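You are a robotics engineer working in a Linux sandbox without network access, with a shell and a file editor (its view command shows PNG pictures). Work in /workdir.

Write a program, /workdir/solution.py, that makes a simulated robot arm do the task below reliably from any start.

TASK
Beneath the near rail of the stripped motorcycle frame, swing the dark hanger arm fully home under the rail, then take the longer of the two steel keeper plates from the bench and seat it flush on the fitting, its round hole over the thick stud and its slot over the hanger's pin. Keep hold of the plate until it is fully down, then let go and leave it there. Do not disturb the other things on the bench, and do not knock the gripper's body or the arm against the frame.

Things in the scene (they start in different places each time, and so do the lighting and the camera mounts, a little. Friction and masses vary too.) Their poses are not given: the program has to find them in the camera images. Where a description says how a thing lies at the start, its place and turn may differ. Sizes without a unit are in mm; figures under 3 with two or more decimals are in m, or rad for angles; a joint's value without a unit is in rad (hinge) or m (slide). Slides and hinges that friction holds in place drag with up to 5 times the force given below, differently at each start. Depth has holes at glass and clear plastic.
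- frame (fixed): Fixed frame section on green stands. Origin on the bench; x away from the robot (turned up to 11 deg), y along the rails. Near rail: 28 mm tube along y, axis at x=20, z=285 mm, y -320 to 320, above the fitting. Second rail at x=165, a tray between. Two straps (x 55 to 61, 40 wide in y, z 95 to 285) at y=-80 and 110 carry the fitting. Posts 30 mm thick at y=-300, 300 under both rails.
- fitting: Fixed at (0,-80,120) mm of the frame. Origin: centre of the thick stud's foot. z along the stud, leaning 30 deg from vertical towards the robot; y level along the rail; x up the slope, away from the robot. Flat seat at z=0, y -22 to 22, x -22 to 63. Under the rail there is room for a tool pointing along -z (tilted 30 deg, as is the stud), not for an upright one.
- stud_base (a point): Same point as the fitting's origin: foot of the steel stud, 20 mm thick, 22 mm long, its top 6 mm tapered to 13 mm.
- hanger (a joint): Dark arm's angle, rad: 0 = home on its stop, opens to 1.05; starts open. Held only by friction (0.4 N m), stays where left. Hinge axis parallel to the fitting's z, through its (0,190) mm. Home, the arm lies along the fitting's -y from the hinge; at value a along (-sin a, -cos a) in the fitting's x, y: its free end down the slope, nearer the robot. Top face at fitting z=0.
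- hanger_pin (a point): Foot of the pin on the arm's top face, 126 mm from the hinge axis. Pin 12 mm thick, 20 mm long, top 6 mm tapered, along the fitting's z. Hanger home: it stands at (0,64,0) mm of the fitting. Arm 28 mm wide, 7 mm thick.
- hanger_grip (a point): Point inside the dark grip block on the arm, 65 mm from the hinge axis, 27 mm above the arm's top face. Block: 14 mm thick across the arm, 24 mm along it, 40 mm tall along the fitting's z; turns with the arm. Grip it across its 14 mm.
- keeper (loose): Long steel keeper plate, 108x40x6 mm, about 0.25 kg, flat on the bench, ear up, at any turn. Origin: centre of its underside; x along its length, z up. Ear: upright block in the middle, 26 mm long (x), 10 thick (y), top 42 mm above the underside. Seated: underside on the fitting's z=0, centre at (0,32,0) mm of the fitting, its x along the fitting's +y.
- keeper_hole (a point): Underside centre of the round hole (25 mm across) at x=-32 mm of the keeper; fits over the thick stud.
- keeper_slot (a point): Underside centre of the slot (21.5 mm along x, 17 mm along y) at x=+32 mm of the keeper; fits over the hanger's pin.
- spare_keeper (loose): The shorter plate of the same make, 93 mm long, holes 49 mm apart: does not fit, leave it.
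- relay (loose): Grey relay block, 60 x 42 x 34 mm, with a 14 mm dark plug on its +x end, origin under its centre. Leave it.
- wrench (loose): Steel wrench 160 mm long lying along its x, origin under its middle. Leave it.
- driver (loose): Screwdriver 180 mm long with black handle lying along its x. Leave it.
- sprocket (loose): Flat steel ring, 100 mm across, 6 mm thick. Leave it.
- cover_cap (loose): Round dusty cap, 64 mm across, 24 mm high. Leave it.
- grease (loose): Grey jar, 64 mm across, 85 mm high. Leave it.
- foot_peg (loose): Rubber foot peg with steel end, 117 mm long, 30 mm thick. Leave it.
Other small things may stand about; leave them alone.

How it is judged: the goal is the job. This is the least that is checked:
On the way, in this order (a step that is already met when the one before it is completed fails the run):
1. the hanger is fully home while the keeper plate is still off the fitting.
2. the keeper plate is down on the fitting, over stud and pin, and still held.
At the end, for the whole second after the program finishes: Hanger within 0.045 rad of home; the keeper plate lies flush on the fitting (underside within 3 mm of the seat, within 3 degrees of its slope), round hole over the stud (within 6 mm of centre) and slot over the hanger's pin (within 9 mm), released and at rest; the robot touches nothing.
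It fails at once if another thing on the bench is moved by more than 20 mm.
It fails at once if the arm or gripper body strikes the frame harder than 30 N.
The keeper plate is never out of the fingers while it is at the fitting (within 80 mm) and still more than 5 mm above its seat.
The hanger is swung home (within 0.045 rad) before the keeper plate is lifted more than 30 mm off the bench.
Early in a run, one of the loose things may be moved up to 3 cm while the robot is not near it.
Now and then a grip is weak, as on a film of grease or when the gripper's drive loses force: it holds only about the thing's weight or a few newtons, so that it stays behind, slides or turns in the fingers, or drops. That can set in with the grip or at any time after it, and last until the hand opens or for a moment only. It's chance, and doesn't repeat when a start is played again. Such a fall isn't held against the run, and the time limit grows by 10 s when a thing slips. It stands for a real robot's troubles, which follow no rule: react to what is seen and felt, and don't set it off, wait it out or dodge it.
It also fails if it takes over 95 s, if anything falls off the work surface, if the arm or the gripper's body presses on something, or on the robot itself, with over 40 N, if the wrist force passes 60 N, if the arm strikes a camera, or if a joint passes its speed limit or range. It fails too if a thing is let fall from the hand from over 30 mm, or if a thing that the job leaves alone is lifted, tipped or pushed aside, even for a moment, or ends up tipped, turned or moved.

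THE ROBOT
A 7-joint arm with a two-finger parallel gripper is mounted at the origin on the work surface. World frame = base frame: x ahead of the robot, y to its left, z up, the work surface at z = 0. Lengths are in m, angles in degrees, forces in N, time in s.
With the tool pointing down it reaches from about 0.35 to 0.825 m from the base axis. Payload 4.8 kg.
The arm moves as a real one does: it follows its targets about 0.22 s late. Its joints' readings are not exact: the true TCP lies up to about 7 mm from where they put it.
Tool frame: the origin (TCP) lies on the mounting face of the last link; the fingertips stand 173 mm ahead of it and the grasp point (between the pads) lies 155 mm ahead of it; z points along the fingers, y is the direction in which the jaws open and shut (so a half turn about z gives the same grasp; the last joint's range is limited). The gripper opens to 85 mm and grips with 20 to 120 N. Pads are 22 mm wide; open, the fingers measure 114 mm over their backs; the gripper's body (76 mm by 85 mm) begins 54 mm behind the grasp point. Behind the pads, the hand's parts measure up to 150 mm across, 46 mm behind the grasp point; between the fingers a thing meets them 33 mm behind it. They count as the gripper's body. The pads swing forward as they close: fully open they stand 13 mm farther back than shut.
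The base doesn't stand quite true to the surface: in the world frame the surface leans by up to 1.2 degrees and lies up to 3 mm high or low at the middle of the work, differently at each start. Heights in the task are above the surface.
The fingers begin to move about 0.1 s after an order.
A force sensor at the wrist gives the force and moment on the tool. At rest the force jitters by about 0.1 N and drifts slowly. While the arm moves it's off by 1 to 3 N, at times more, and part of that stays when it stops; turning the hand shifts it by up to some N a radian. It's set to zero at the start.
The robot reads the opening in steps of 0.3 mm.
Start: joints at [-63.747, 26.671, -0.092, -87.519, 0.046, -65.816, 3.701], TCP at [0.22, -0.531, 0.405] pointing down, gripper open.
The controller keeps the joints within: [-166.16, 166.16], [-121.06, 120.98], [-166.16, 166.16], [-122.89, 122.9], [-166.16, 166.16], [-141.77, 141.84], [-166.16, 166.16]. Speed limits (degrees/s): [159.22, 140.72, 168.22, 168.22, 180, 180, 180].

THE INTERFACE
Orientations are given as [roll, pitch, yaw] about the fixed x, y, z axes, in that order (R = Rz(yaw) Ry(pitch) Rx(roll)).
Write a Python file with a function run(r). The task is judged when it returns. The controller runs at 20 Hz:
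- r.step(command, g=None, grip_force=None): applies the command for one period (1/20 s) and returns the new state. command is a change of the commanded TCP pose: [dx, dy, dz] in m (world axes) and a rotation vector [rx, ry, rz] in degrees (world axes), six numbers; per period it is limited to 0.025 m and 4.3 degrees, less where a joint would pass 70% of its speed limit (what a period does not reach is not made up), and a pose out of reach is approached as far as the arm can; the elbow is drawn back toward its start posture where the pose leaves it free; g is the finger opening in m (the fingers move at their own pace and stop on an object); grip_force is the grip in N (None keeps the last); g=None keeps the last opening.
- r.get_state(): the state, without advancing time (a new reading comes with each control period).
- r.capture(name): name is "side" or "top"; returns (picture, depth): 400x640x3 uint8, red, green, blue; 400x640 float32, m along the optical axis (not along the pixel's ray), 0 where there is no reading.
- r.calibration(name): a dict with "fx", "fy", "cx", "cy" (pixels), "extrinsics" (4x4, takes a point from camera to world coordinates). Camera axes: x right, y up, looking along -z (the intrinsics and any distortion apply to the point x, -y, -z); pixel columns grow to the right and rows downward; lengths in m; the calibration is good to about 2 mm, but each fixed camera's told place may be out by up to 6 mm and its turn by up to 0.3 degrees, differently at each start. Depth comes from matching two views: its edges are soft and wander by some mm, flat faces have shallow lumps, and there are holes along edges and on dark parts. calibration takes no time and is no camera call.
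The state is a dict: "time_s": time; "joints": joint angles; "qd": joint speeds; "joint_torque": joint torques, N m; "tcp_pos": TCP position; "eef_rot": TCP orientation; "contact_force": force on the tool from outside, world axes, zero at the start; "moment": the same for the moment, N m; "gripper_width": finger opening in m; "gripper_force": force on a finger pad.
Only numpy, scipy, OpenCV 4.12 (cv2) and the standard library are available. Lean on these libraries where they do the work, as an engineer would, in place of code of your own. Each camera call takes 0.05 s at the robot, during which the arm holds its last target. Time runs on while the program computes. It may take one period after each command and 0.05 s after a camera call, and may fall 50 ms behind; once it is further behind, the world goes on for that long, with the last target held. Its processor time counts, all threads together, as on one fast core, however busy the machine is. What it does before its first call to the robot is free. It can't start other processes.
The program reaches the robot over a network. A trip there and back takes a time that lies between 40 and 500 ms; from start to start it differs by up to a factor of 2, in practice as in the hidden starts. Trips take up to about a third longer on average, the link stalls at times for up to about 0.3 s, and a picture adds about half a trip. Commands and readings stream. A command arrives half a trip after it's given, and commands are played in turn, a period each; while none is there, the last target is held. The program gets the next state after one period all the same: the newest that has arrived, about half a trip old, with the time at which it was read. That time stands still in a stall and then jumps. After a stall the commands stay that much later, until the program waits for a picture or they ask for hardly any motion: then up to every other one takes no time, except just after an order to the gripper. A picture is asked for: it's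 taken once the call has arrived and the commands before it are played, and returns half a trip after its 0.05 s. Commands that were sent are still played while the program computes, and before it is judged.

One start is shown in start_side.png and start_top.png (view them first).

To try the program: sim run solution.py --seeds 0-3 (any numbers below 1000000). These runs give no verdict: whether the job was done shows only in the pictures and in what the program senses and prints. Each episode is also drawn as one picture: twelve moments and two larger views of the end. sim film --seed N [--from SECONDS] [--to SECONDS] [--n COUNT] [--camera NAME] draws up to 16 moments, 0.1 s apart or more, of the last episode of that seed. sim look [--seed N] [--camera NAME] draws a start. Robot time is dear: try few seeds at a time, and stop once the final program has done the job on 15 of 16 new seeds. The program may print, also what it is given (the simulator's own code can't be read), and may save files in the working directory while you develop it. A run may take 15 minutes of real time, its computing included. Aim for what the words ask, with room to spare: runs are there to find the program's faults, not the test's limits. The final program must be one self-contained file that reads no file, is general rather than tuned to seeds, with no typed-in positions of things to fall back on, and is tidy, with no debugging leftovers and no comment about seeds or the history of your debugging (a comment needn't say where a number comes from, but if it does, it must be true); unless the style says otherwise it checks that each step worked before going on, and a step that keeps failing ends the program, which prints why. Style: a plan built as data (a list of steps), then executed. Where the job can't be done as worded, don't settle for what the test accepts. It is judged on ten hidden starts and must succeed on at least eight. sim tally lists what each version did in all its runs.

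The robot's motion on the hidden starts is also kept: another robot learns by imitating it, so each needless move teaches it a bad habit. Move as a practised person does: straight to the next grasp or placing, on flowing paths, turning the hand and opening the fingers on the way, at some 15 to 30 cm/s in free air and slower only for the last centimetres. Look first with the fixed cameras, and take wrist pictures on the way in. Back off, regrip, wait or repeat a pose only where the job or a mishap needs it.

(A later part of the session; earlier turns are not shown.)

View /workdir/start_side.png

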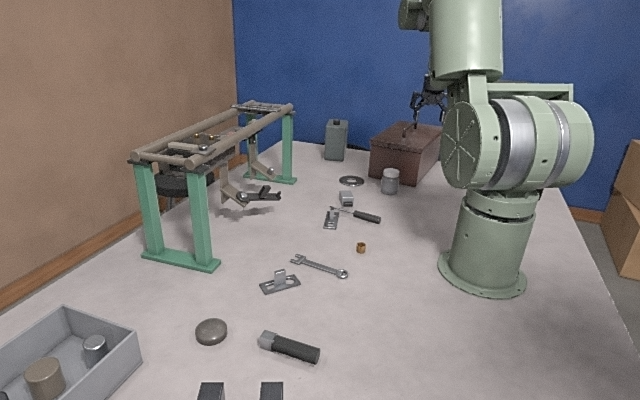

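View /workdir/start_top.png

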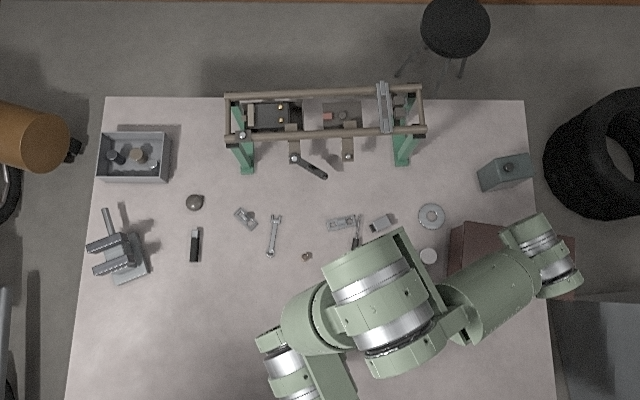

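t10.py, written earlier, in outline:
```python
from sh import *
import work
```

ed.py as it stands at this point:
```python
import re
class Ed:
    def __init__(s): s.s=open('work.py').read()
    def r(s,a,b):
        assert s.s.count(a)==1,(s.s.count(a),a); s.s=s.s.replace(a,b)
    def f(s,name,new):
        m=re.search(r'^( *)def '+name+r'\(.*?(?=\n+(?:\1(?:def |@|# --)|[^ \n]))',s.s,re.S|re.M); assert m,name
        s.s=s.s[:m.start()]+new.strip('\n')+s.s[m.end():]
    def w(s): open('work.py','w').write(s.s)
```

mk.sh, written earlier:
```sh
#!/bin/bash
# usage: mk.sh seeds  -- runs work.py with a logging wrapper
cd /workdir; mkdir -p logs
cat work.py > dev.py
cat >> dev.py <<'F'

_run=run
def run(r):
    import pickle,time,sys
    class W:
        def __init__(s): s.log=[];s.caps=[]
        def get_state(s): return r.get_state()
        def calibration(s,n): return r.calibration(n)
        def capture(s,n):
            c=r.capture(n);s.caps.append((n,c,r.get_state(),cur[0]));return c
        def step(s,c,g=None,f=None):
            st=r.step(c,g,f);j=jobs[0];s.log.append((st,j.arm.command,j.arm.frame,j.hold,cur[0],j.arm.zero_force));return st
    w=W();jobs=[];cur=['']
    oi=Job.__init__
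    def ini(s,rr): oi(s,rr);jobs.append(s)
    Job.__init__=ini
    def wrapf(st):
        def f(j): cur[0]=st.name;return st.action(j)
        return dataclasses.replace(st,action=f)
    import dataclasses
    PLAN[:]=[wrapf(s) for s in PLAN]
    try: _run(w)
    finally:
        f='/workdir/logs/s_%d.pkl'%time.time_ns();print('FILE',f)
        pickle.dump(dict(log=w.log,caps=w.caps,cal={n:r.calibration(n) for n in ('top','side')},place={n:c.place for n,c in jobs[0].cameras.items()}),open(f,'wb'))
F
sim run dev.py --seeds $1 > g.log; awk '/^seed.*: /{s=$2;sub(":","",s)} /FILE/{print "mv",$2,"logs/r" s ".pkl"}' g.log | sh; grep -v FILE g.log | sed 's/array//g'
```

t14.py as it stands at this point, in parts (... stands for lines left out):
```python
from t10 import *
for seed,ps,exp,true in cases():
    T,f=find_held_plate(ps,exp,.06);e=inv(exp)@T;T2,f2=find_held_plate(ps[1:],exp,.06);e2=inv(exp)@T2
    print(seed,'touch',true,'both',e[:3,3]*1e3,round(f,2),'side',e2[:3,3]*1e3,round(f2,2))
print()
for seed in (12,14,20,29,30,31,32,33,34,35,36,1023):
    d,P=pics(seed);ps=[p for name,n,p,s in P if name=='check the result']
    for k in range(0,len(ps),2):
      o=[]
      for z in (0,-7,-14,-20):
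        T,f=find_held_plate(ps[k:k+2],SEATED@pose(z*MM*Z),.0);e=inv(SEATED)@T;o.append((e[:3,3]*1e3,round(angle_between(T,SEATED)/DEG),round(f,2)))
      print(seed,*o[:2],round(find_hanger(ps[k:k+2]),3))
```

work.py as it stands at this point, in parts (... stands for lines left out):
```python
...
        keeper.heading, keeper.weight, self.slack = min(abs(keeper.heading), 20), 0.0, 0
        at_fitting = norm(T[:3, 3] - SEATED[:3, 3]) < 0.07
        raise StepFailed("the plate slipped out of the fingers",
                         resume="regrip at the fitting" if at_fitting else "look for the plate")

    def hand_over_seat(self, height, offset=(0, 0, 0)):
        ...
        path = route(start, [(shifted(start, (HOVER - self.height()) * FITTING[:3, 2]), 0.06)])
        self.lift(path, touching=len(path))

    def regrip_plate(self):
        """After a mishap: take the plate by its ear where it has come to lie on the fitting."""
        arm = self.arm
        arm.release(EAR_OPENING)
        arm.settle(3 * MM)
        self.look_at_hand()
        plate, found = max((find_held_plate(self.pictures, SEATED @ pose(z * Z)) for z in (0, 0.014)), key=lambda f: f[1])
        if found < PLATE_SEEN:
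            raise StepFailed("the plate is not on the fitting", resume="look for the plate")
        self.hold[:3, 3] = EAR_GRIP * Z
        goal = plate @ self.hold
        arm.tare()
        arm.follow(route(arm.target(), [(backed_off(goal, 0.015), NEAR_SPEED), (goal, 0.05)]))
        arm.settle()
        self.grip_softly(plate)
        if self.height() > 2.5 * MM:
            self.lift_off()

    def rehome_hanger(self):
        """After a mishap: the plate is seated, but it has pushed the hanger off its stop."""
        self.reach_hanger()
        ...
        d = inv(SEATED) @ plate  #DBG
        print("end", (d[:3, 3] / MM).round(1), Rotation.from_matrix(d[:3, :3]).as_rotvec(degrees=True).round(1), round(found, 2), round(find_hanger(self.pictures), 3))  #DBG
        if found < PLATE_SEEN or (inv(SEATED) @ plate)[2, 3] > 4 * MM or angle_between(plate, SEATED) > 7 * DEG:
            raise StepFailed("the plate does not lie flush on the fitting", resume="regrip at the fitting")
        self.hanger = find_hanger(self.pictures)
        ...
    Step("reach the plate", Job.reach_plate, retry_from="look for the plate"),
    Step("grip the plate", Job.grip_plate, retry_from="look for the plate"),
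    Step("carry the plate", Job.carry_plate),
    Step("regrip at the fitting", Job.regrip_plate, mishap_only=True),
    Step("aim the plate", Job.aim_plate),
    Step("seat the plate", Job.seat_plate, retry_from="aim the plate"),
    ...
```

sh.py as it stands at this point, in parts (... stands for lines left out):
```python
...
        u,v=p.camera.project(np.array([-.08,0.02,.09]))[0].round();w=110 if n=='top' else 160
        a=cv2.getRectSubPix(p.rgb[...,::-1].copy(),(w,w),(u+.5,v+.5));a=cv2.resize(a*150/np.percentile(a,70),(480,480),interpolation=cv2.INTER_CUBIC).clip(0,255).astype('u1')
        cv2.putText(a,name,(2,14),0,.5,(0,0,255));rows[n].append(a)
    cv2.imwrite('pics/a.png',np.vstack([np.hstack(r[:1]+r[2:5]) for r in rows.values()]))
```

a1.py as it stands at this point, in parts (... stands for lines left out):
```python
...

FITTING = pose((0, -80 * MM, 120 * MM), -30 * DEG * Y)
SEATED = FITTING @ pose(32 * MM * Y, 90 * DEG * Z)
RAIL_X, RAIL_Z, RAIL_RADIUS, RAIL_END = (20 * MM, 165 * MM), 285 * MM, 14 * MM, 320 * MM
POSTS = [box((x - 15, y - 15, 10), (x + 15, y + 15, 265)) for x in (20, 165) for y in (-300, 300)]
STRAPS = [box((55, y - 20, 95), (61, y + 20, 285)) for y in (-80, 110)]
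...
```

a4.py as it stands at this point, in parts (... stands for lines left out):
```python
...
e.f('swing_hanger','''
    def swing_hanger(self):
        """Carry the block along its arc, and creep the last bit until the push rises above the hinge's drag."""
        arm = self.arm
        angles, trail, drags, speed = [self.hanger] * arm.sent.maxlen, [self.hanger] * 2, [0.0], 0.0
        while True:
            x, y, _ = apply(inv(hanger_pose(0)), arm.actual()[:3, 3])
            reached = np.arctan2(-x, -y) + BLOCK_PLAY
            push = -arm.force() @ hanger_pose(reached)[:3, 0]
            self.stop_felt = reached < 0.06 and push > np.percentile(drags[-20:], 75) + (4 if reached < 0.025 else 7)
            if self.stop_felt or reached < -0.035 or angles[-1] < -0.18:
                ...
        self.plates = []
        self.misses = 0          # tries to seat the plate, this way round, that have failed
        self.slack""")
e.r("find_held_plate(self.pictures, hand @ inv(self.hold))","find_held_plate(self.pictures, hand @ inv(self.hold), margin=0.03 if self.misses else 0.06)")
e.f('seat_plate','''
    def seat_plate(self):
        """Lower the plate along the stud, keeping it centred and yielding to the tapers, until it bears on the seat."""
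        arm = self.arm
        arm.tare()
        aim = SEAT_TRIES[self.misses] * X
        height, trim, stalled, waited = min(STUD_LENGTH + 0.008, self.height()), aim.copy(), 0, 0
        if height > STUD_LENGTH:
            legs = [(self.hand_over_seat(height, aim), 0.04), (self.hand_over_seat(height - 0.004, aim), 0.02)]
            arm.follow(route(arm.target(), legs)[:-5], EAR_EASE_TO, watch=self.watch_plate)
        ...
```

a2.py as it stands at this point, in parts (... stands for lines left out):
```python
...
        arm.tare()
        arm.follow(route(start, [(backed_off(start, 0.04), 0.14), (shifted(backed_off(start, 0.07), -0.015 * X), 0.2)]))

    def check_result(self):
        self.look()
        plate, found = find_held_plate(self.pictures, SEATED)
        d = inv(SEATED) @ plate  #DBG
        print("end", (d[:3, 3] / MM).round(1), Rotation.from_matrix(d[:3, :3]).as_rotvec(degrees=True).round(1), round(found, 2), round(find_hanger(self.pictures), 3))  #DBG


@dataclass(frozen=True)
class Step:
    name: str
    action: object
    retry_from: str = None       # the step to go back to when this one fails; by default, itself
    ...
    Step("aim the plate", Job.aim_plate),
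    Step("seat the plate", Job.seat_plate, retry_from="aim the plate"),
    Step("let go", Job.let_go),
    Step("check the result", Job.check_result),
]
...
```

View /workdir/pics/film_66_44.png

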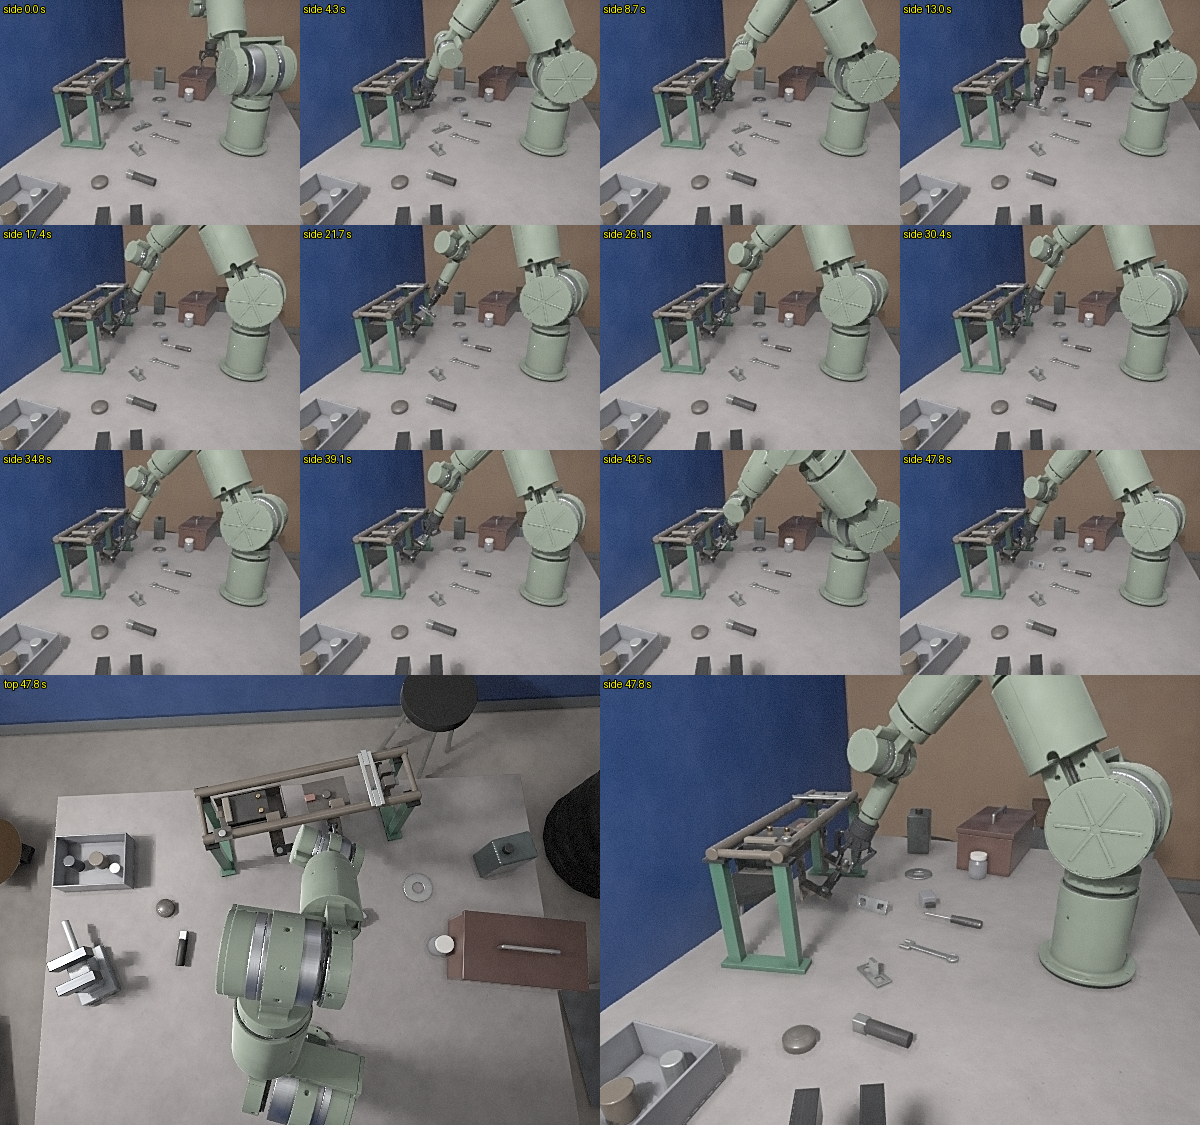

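```bash
cd /workdir && cat > t25.py <<'F'
from t10 import *
def edges_for(picture, T):
    eye = picture.camera.eye(T)
    lower = box_edges(plate_slab(LONG), eye, 4 * MM, axes=(0, 1))
    edges = np.vstack([plate_edges(LONG, eye, 4 * MM), lower[lower[:, 0, 2] < MM]])
    return edges[abs(edges[:, 0, 0]) > 0.016]
tiles=[]
for seed in (12,14,20,29,30,31,32,33,34,35,36,40,41,42,43,44,45,6):
  d,P=pics(seed);ps=[(name,p) for name,n,p,s in P if name in('check the result','regrip at the fitting')]
  for k in range(0,len(ps),2):
    P=[p for _,p in ps[k:k+2]];exp=SEATED@pose(2.5*MM*Y)
    ip=lambda x,z,pitch:exp@pose((x,0,z),pitch*Y)
    pitches=np.arange(-21,22,3)*DEG;slides=np.mgrid[-2:3,0:1,0:13].reshape(3,-1).T*2*MM
    sets=[np.array([apply(ip(0,0,q),edges_for(p,exp)) for q in pitches]) for p in P]
    S=outline_scores(P,sets,slides@exp[:3,:3].T,.035);S[slides[:,2]-.04*abs(np.sin(pitches))[:,None]<-.002]=0
    h0=S[7][slides[:,2]==0].max();i,j=np.unravel_index(S.argmax(),S.shape)
    print(seed,ps[k][0][:6],round(h0*100),'best',round(S.max()*100),slides[j,::2]*1e3,round(pitches[i]/DEG),[p.sees(apply(exp,edges_for(p,exp)[:,0]),.035).mean().round(1) for p in P])
    if seed in(14,44,45):
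      p=P[1];u,v=p.camera.project(exp[:3,3])[0].round();w=56
      a=cv2.getRectSubPix(p.rgb[...,::-1].copy(),(w,w),(u-.5,v-.5));a=cv2.resize(a*170/np.percentile(a,80),None,fx=7,fy=7,interpolation=cv2.INTER_CUBIC).clip(0,255).astype('u1')
      for q in p.camera.project(apply(exp,edges_for(p,exp)[:,0]))[0]: cv2.circle(a,tuple(((q-[u-w/2,v-w/2]+.5)*7).astype(int)),1,(0,0,255),-1)
      cv2.putText(a,f'{seed} {ps[k][0]}',(2,14),0,.5,(0,255,255));tiles.append(a)
while len(tiles)%4: tiles.append(tiles[0]*0)
cv2.imwrite('pics/a.png',np.vstack([np.hstack(tiles[k:k+4]) for k in range(0,len(tiles),4)]))
F
OMP_NUM_THREADS=1 python3 t25.py | sed 's/np.float64//g'
```

View /workdir/pics/a.png

```text
12 check  68 best 68 [0. 0.] 0 [(0.9), (0.9)]
14 check  67 best 67 [2. 0.] 0 [(0.3), (0.8)]
14 regrip 66 best 66 [0. 0.] 0 [(0.3), (0.8)]
14 check  68 best 68 [0. 0.] 0 [(0.6), (0.9)]
20 check  65 best 65 [0. 0.] 0 [(0.9), (0.8)]
29 check  59 best 59 [2. 0.] 0 [(0.8), (0.8)]
30 check  65 best 65 [2. 0.] 0 [(0.8), (0.8)]
31 check  65 best 65 [0. 0.] 0 [(0.9), (0.8)]
32 check  58 best 58 [0. 0.] 0 [(0.9), (0.8)]
33 check  61 best 61 [2. 0.] 0 [(0.9), (0.9)]
34 check  50 best 50 [-2.  0.] 0 [(0.9), (0.8)]
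35 check  54 best 54 [0. 0.] 0 [(0.2), (0.9)]
36 check  55 best 55 [0. 4.] -3 [(0.8), (0.8)]
40 check  58 best 58 [-2.  0.] 0 [(0.7), (0.9)]
41 check  52 best 53 [0. 4.] 6 [(0.8), (0.7)]
42 check  71 best 71 [0. 0.] 0 [(0.9), (0.8)]
43 check  64 best 64 [0. 0.] 0 [(0.6), (0.7)]
44 check  42 best 43 [0. 2.] 0 [(0.1), (0.8)]
44 regrip 40 best 40 [-2.  2.] -3 [(0.1), (0.8)]
44 check  40 best 43 [-2. 22.] -21 [(0.6), (0.8)]
44 regrip 42 best 45 [ 0. 12.] -15 [(0.8), (0.8)]
45 regrip 50 best 50 [0. 2.] 0 [(0.7), (0.8)]
45 check  54 best 54 [4. 0.] 0 [(1.0), (0.8)]
6 check  51 best 51 [0. 0.] 0 [(0.9), (0.8)]
```

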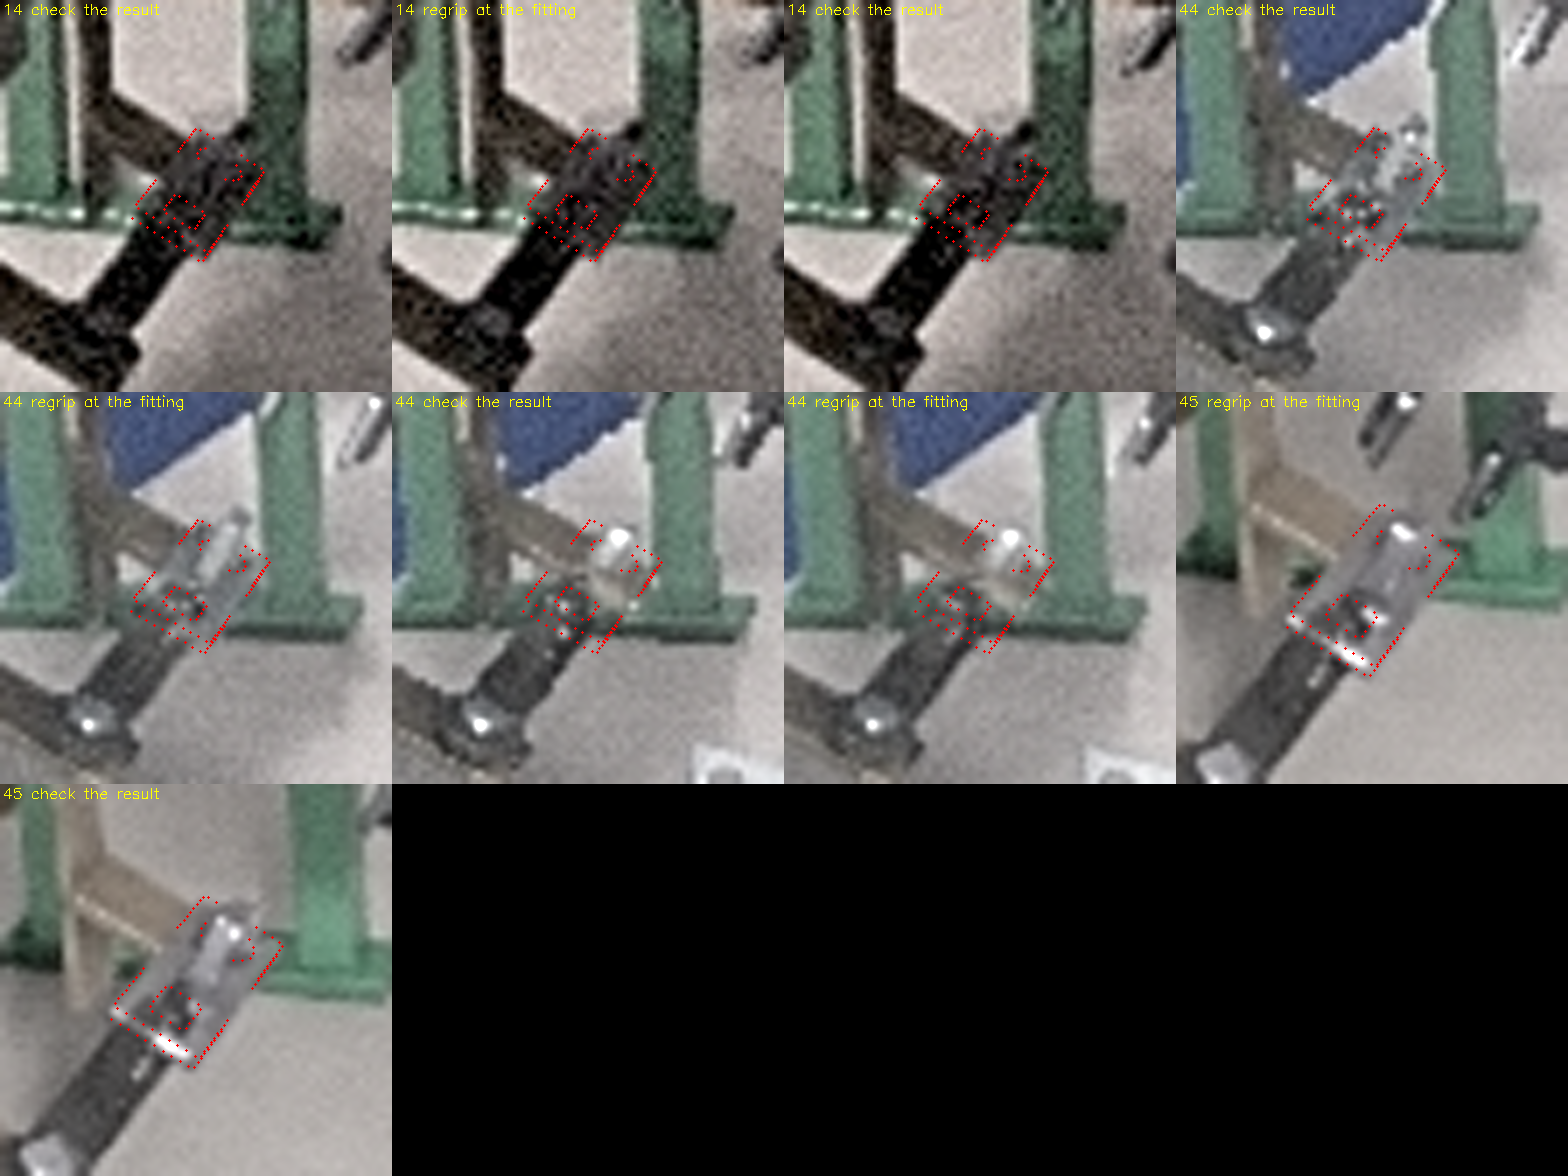

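```bash
cd /workdir && cat > t26.py <<'F'
from t10 import *
for seed in (12,14,20,29,30,31,32,33,34,35,36,40,41,42,43,44,45,6):
  d,P=pics(seed);ps=[(name,p) for name,n,p,s in P if name in('check the hanger','check the result','regrip at the fitting')];o=[]
  for k in range(0,len(ps),2):
    r=[]
    for _,p in ps[k:k+2]:
        L=apply(inv(SEATED),p.points())*1e3
        a=((abs(L[:,0])<17)&(abs(L[:,1])<25)&(abs(L[:,2]-15)<30)).sum();b=((abs(L[:,0])<20)&(abs(L[:,1])<14)&(abs(L[:,2]-36)<12)).sum()
        G=apply(SEATED,np.mgrid[-8:9:4,-12:17:4,6:7].reshape(3,-1).T*MM);G=np.vstack([G,apply(SEATED,np.mgrid[-8:9:4,0:4:3,30:43:6].reshape(3,-1).T*MM)])
        pix,dep=p.camera.project(G);D=p.sample(p.depth,pix[None],cv2.INTER_NEAREST)[0]
        r.append(f'{a}/{b}/{(D-dep>.04).sum()}:{((abs(D-dep)<.04)).sum()}')
    o.append(ps[k][0][6:13]+' '+' '.join(r))
  print(seed,' | '.join(o))
F
OMP_NUM_THREADS=1 python3 t26.py
```

```text
12 the han 5/0/68:0 10/1/1:4 | the han 5/0/70:0 5/1/0:6 | the res 68/10/0:38 156/24/0:64
14 the han 4/0/66:0 27/5/0:27 | the res 0/0/0:0 47/2/0:38 |  at the 4/0/0:0 51/2/0:40 | the res 80/15/0:57 39/0/0:38
20 the han 4/0/60:0 15/0/1:4 | the res 14/5/0:1 83/10/2:59
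29 the han 10/0/61:0 13/0/0:2 | the res 99/35/0:63 108/21/0:60
30 the han 5/0/65:0 23/0/1:17 | the res 29/9/0:5 77/8/0:44
31 the han 7/0/68:0 7/0/0:0 | the res 6/3/0:0 94/12/3:46
32 the han 20/0/55:0 5/0/0:1 | the res 15/7/0:0 106/13/16:50
33 the han 1/0/62:0 7/0/0:6 | the res 12/7/0:0 92/14/2:55
34 the han 23/0/53:0 29/0/2:12 | the res 17/6/0:0 95/14/0:57
35 the han 16/0/69:0 32/4/0:35 | the res 0/0/0:0 65/4/0:51
36 the han 34/0/37:9 16/0/1:8 | the res 115/33/0:70 83/13/0:56
40 the han 9/0/60:0 7/4/3:5 | the res 25/7/0:7 132/30/0:66
41 the han 12/0/59:0 24/0/0:12 | the res 6/7/0:0 89/16/0:62
42 the han 25/0/51:0 18/0/4:11 | the res 7/2/0:0 98/19/0:62
43 the han 4/0/61:0 35/1/0:31 | the res 15/2/0:6 63/6/0:41
44 the han 12/0/46:4 16/0/0:22 | the res 0/0/0:0 55/2/0:40 |  at the 0/0/0:0 54/4/20:50 | the res 19/0/7:8 16/0/17:36 |  at the 18/0/22:10 13/0/16:36
45 the han 12/0/61:0 20/0/1:10 |  at the 6/2/0:0 120/23/0:61 | the res 11/4/0:0 122/24/0:59
6 the han 12/0/57:0 10/0/0:6 | the res 24/8/0:0 131/18/0:55
```

```bash
cd /workdir && cat > a7.py <<'F'
from ed import *
e=Ed()
e.f('find_held_plate','''
def plate_end_edges(eye):
    """The long plate's edges on either side of the fingers."""
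    lower = box_edges(plate_slab(LONG), eye, 4 * MM, axes=(0, 1))
    edges = np.vstack([plate_edges(LONG, eye, 4 * MM), lower[lower[:, 0, 2] < MM]])
    return edges[abs(edges[:, 0, 0]) > 0.016]


def find_held_plate(pictures, expected):
    """The pose of the plate in the fingers, and the share of its edges that were found.

    It is taken to be level and at the expected height unless it has clearly slid or turned between the pads.
    """
    def in_pads(x, z, pitch):
        return expected @ pose((x, 0, z + EAR_GRIP), pitch * Y) @ pose(-EAR_GRIP * Z)

    pitches = np.arange(-36, 37, 3) * DEG
    slides = np.mgrid[-6:7, 0:1, -10:5].reshape(3, -1).T * 2 * MM
    outlines = [plate_end_edges(p.camera.eye(expected)) for p in pictures]
    sets = [np.array([apply(in_pads(0, 0, pitch), edges) for pitch in pitches]) for edges in outlines]
    scores = outline_scores(pictures, sets, slides @ expected[:3, :3].T, 0.035)
    unslipped = slides[:, 2] == 0
    along, level = slides[unslipped, 0], scores[len(pitches) // 2, unslipped]
    scores -= 0.03 * np.log1p((norm(slides, axis=1) / 0.008) ** 2 + (pitches[:, None] / (6 * DEG)) ** 2)
    if scores.max() > level.max() + 0.06:
        i, j = np.unravel_index(scores.argmax(), scores.shape)
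        coarse = in_pads(slides[j, 0], slides[j, 2], pitches[i])
        spread = [2 * MM, 0.7 * MM, 2 * MM, 0.3 * DEG, 1.5 * DEG, 0.3 * DEG]
    else:
        coarse = in_pads(np.average(along, weights=np.exp(level / 0.02 - 0.5 * (along / (4.5 * MM)) ** 2)), 0, 0)
        spread = [0.7 * MM, 0.7 * MM, 0.4 * MM, 0.3 * DEG, 0.25 * DEG, 0.3 * DEG]
    x, found = fit_edges(list(zip(pictures, outlines)), lambda x: coarse @ pose(x[:3], x[3:]), spread, (1.5, 1.0))
    return coarse @ pose(x[:3], x[3:]), found.max()


def find_resting_plate(pictures):
    """The pose of a loose plate on the fitting: RESTING, unless it is clearly caught higher up; None if none is there."""
    middle = box((-17, -25, -15), (17, 25, 45))
    if max(np.sum(box_distance(apply(inv(SEATED), p.points()), middle) < 0) for p in pictures) < 28:
        return None
    pitches = np.arange(-21, 22, 3) * DEG
    slides = np.mgrid[-2:3, 0:1, 0:13].reshape(3, -1).T * 2 * MM
    outlines = [plate_end_edges(p.camera.eye(RESTING)) for p in pictures]
    sets = [np.array([apply(RESTING @ pose(turn=pitch * Y), edges) for pitch in pitches]) for edges in outlines]
    scores = outline_scores(pictures, sets, slides @ RESTING[:3, :3].T, 0.035)
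    scores[slides[:, 2] + 2 * MM < 40 * MM * abs(pitches[:, None])] = 0       # these would cut into the seat
    if scores.max() < scores[len(pitches) // 2, slides[:, 2] == 0].max() + 0.04:
        return RESTING
    i, j = np.unravel_index(scores.argmax(), scores.shape)
    return RESTING @ pose(slides[j], pitches[i] * Y)
''')
e.r("RAIL_X, RAIL_Z,","RESTING = SEATED @ pose(2.5 * MM * Y)                    # let go, the plate slides down the slope by its play\nRAIL_X, RAIL_Z,")
e.r(", margin=0.03 if self.misses else 0.06)",")")
e.f('regrip_plate','''
    def regrip_plate(self):
        """After a mishap: take the plate by its ear where it has come to lie on the fitting."""
        arm = self.arm
        arm.release(EAR_OPENING)
        arm.settle(3 * MM)
        self.look_at_hand()
        plate = find_resting_plate(self.pictures)
        if plate is None:
            raise StepFailed("the plate is not on the fitting")
        self.hold[:3, 3] = EAR_GRIP * Z
        goal = plate @ self.hold
        arm.tare()
        arm.follow(route(arm.target(), [(backed_off(goal, 0.018), NEAR_SPEED), (goal, 0.02)]))
        arm.settle()
        self.grip_softly(plate)
        if plate is not RESTING:
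            self.lift_off()
''')
e.r('Job.regrip_plate, mishap_only=True','Job.regrip_plate, retry_from="look for the plate", mishap_only=True')
e.r('''        arm = self.arm
        for _ in range(2):
            self.measure_hold()
''','''        arm = self.arm
        if self.height() < 5 * MM:
            return
        for _ in range(2):
            self.measure_hold()
''')
e.f('check_result','''
    def check_result(self):
        self.look()
        if find_resting_plate(self.pictures) is not RESTING:
            raise StepFailed("the plate does not lie flush on the fitting", resume="regrip at the fitting")
        self.hanger = find_hanger(self.pictures)
        print("end", round(self.hanger, 3))  #DBG
        if self.hanger > 0.038:
            raise StepFailed("the hanger has come off its stop", resume="bring the hanger back")
''')
e.w()
F
python3 a7.py; cat > inj_drop2.py <<'F'

_done=[]
_wp=Job.watch_plate
def _w(j):
    if not _done and j.arm.actual()[2,3]>.045 and j.arm.actual()[2,3]<.1:
        _done.append(1)
        for _ in range(8): j.arm.step(opening=.016)
    _wp(j)
Job.watch_plate=_w
F
./mk.sh 44 inj_flip.py | grep -v 'drawn\|printed' | tail -22; ./mk.sh 45 inj_drop.py | grep -v 'drawn\|printed' | sed -n '1,2p;22,$p'; ./mk.sh 46 inj_drop2.py | grep -v 'drawn\|printed'
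```

```text
    hand [-0.5 -1.5 -0.4] [0.6  0.86] 39
    regrip at the fitting: the plate is not on the fitting
    [21.89] look for the plate
    plates [(([-173.9,  307.3,  132.3]), -330, 17)]
    look for the plate: the long plate is not seen lying on the bench
    [22.94] look for the plate
    plates [(([-173.9,  307.6,  132.4]), -444, 25)]
    look for the plate: the long plate is not seen lying on the bench
    [24.27] look for the plate
    plates [(([-173.8,  307.8,  132.4]), -563, 36)]
    look for the plate: the long plate is not seen lying on the bench
    [25.73] look for the plate
    plates [(([-173.8,  308. ,  132.4]), -662, 42)]
    look for the plate: the long plate is not seen lying on the bench
    [27.07] look for the plate
    plates [(([-174. ,  307.7,  132.7]), -839, 55)]
    look for the plate: the long plate is not seen lying on the bench
    [28.53] look for the plate
    plates [(([-174. ,  307.6,  132.8]), -1024, 81)]
    look for the plate: the long plate is not seen lying on the bench
    Stopping: 'look for the plate' keeps failing.
1 run
seed 45: ran (26.35 s, 1.08 s of it while the program computed)
  peaks (forces smoothed over 0.04 s; joint_speed as a share of its limit): {'wrist_N': 47.15, 'joint_speed': 0.5}
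    hand [-0.2  1.2 -0.1] [0.   0.93] 122
    held [-4.6 -0.3 -0. ] [-0.   0.1 -0.6] 0.71
    aim the plate: the plate slipped out of the fingers
    [19.05] regrip at the fitting
    hand [ 0.6 -1.3  1. ] [0.  0.9] 125
    [22.23] aim the plate
    [22.23] seat the plate
    seat -1.0 [0.1 0.3 0. ] [ 0.7 17.4 16.2]
    [23.18] let go
    [24.48] check the result
    end -0.004
    The hanger is home and the plate is seated.
1 run
seed 46: ran (24.7 s, 1.0 s of it while the program computed)
  peaks (forces smoothed over 0.04 s; joint_speed as a share of its limit): {'wrist_N': 32.55, 'joint_speed': 0.37}
    [0.00] survey the bench
    frame [ 0.678 -0.155  0.   ] hanger 0.931
    plates [(([-232.9, -136.1,  161.3]), 122, -39), (([-291.2,  419.6,  103.5]), -272, 40)]
    [0.93] reach the hanger
    [4.17] grip the hanger
    hand [ 5.3  6.3 -0.5] [0. 1.] 72
    [4.99] swing the hanger home
    swing 0.04 -0.053 22.4 14.0 7 True
    [7.49] check the hanger
    hand [0.1 2.5 0.9] [0.73 0.83] 56
    hanger 0.005
    plates [(([-242.3, -119.8,  161.1]), 267, -70), (([-291.2,  419.6,  103.5]), -272, 40)]
    [7.97] draw the plate out, if need be
    grasp 0 0.0 0.0 0.014
    [7.97] reach the plate
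    grasp 0 0.0 0.0 0.014
    [10.97] grip the plate
    [11.47] carry the plate
    carry the plate: the plate slipped out of the fingers
    [12.67] look for the plate
    plates [(([-238.2, -124.2,  161.2]), 306, -32), (([-291.2,  419.6,  103.5]), -272, 40)]
    [13.61] draw the plate out, if need be
    grasp 0 0.0 0.0 0.014
    [13.61] reach the plate
    grasp 0 0.0 0.0 0.014
    [15.06] grip the plate
    [15.56] carry the plate
    [18.61] aim the plate
    hand [ 1.2 -5.1 -0.8] [0.  0.9] 85
    held [-1.1 -1.3 -0. ] [-0.   0.1  1.3] 0.79
    [19.07] seat the plate
    seat -1.3 [0.6 0.3 0. ] [ 8.  -0.1 15.8]
    [21.82] let go
    [22.98] check the result
    end 0.013
    The hanger is home and the plate is seated.
1 run
```

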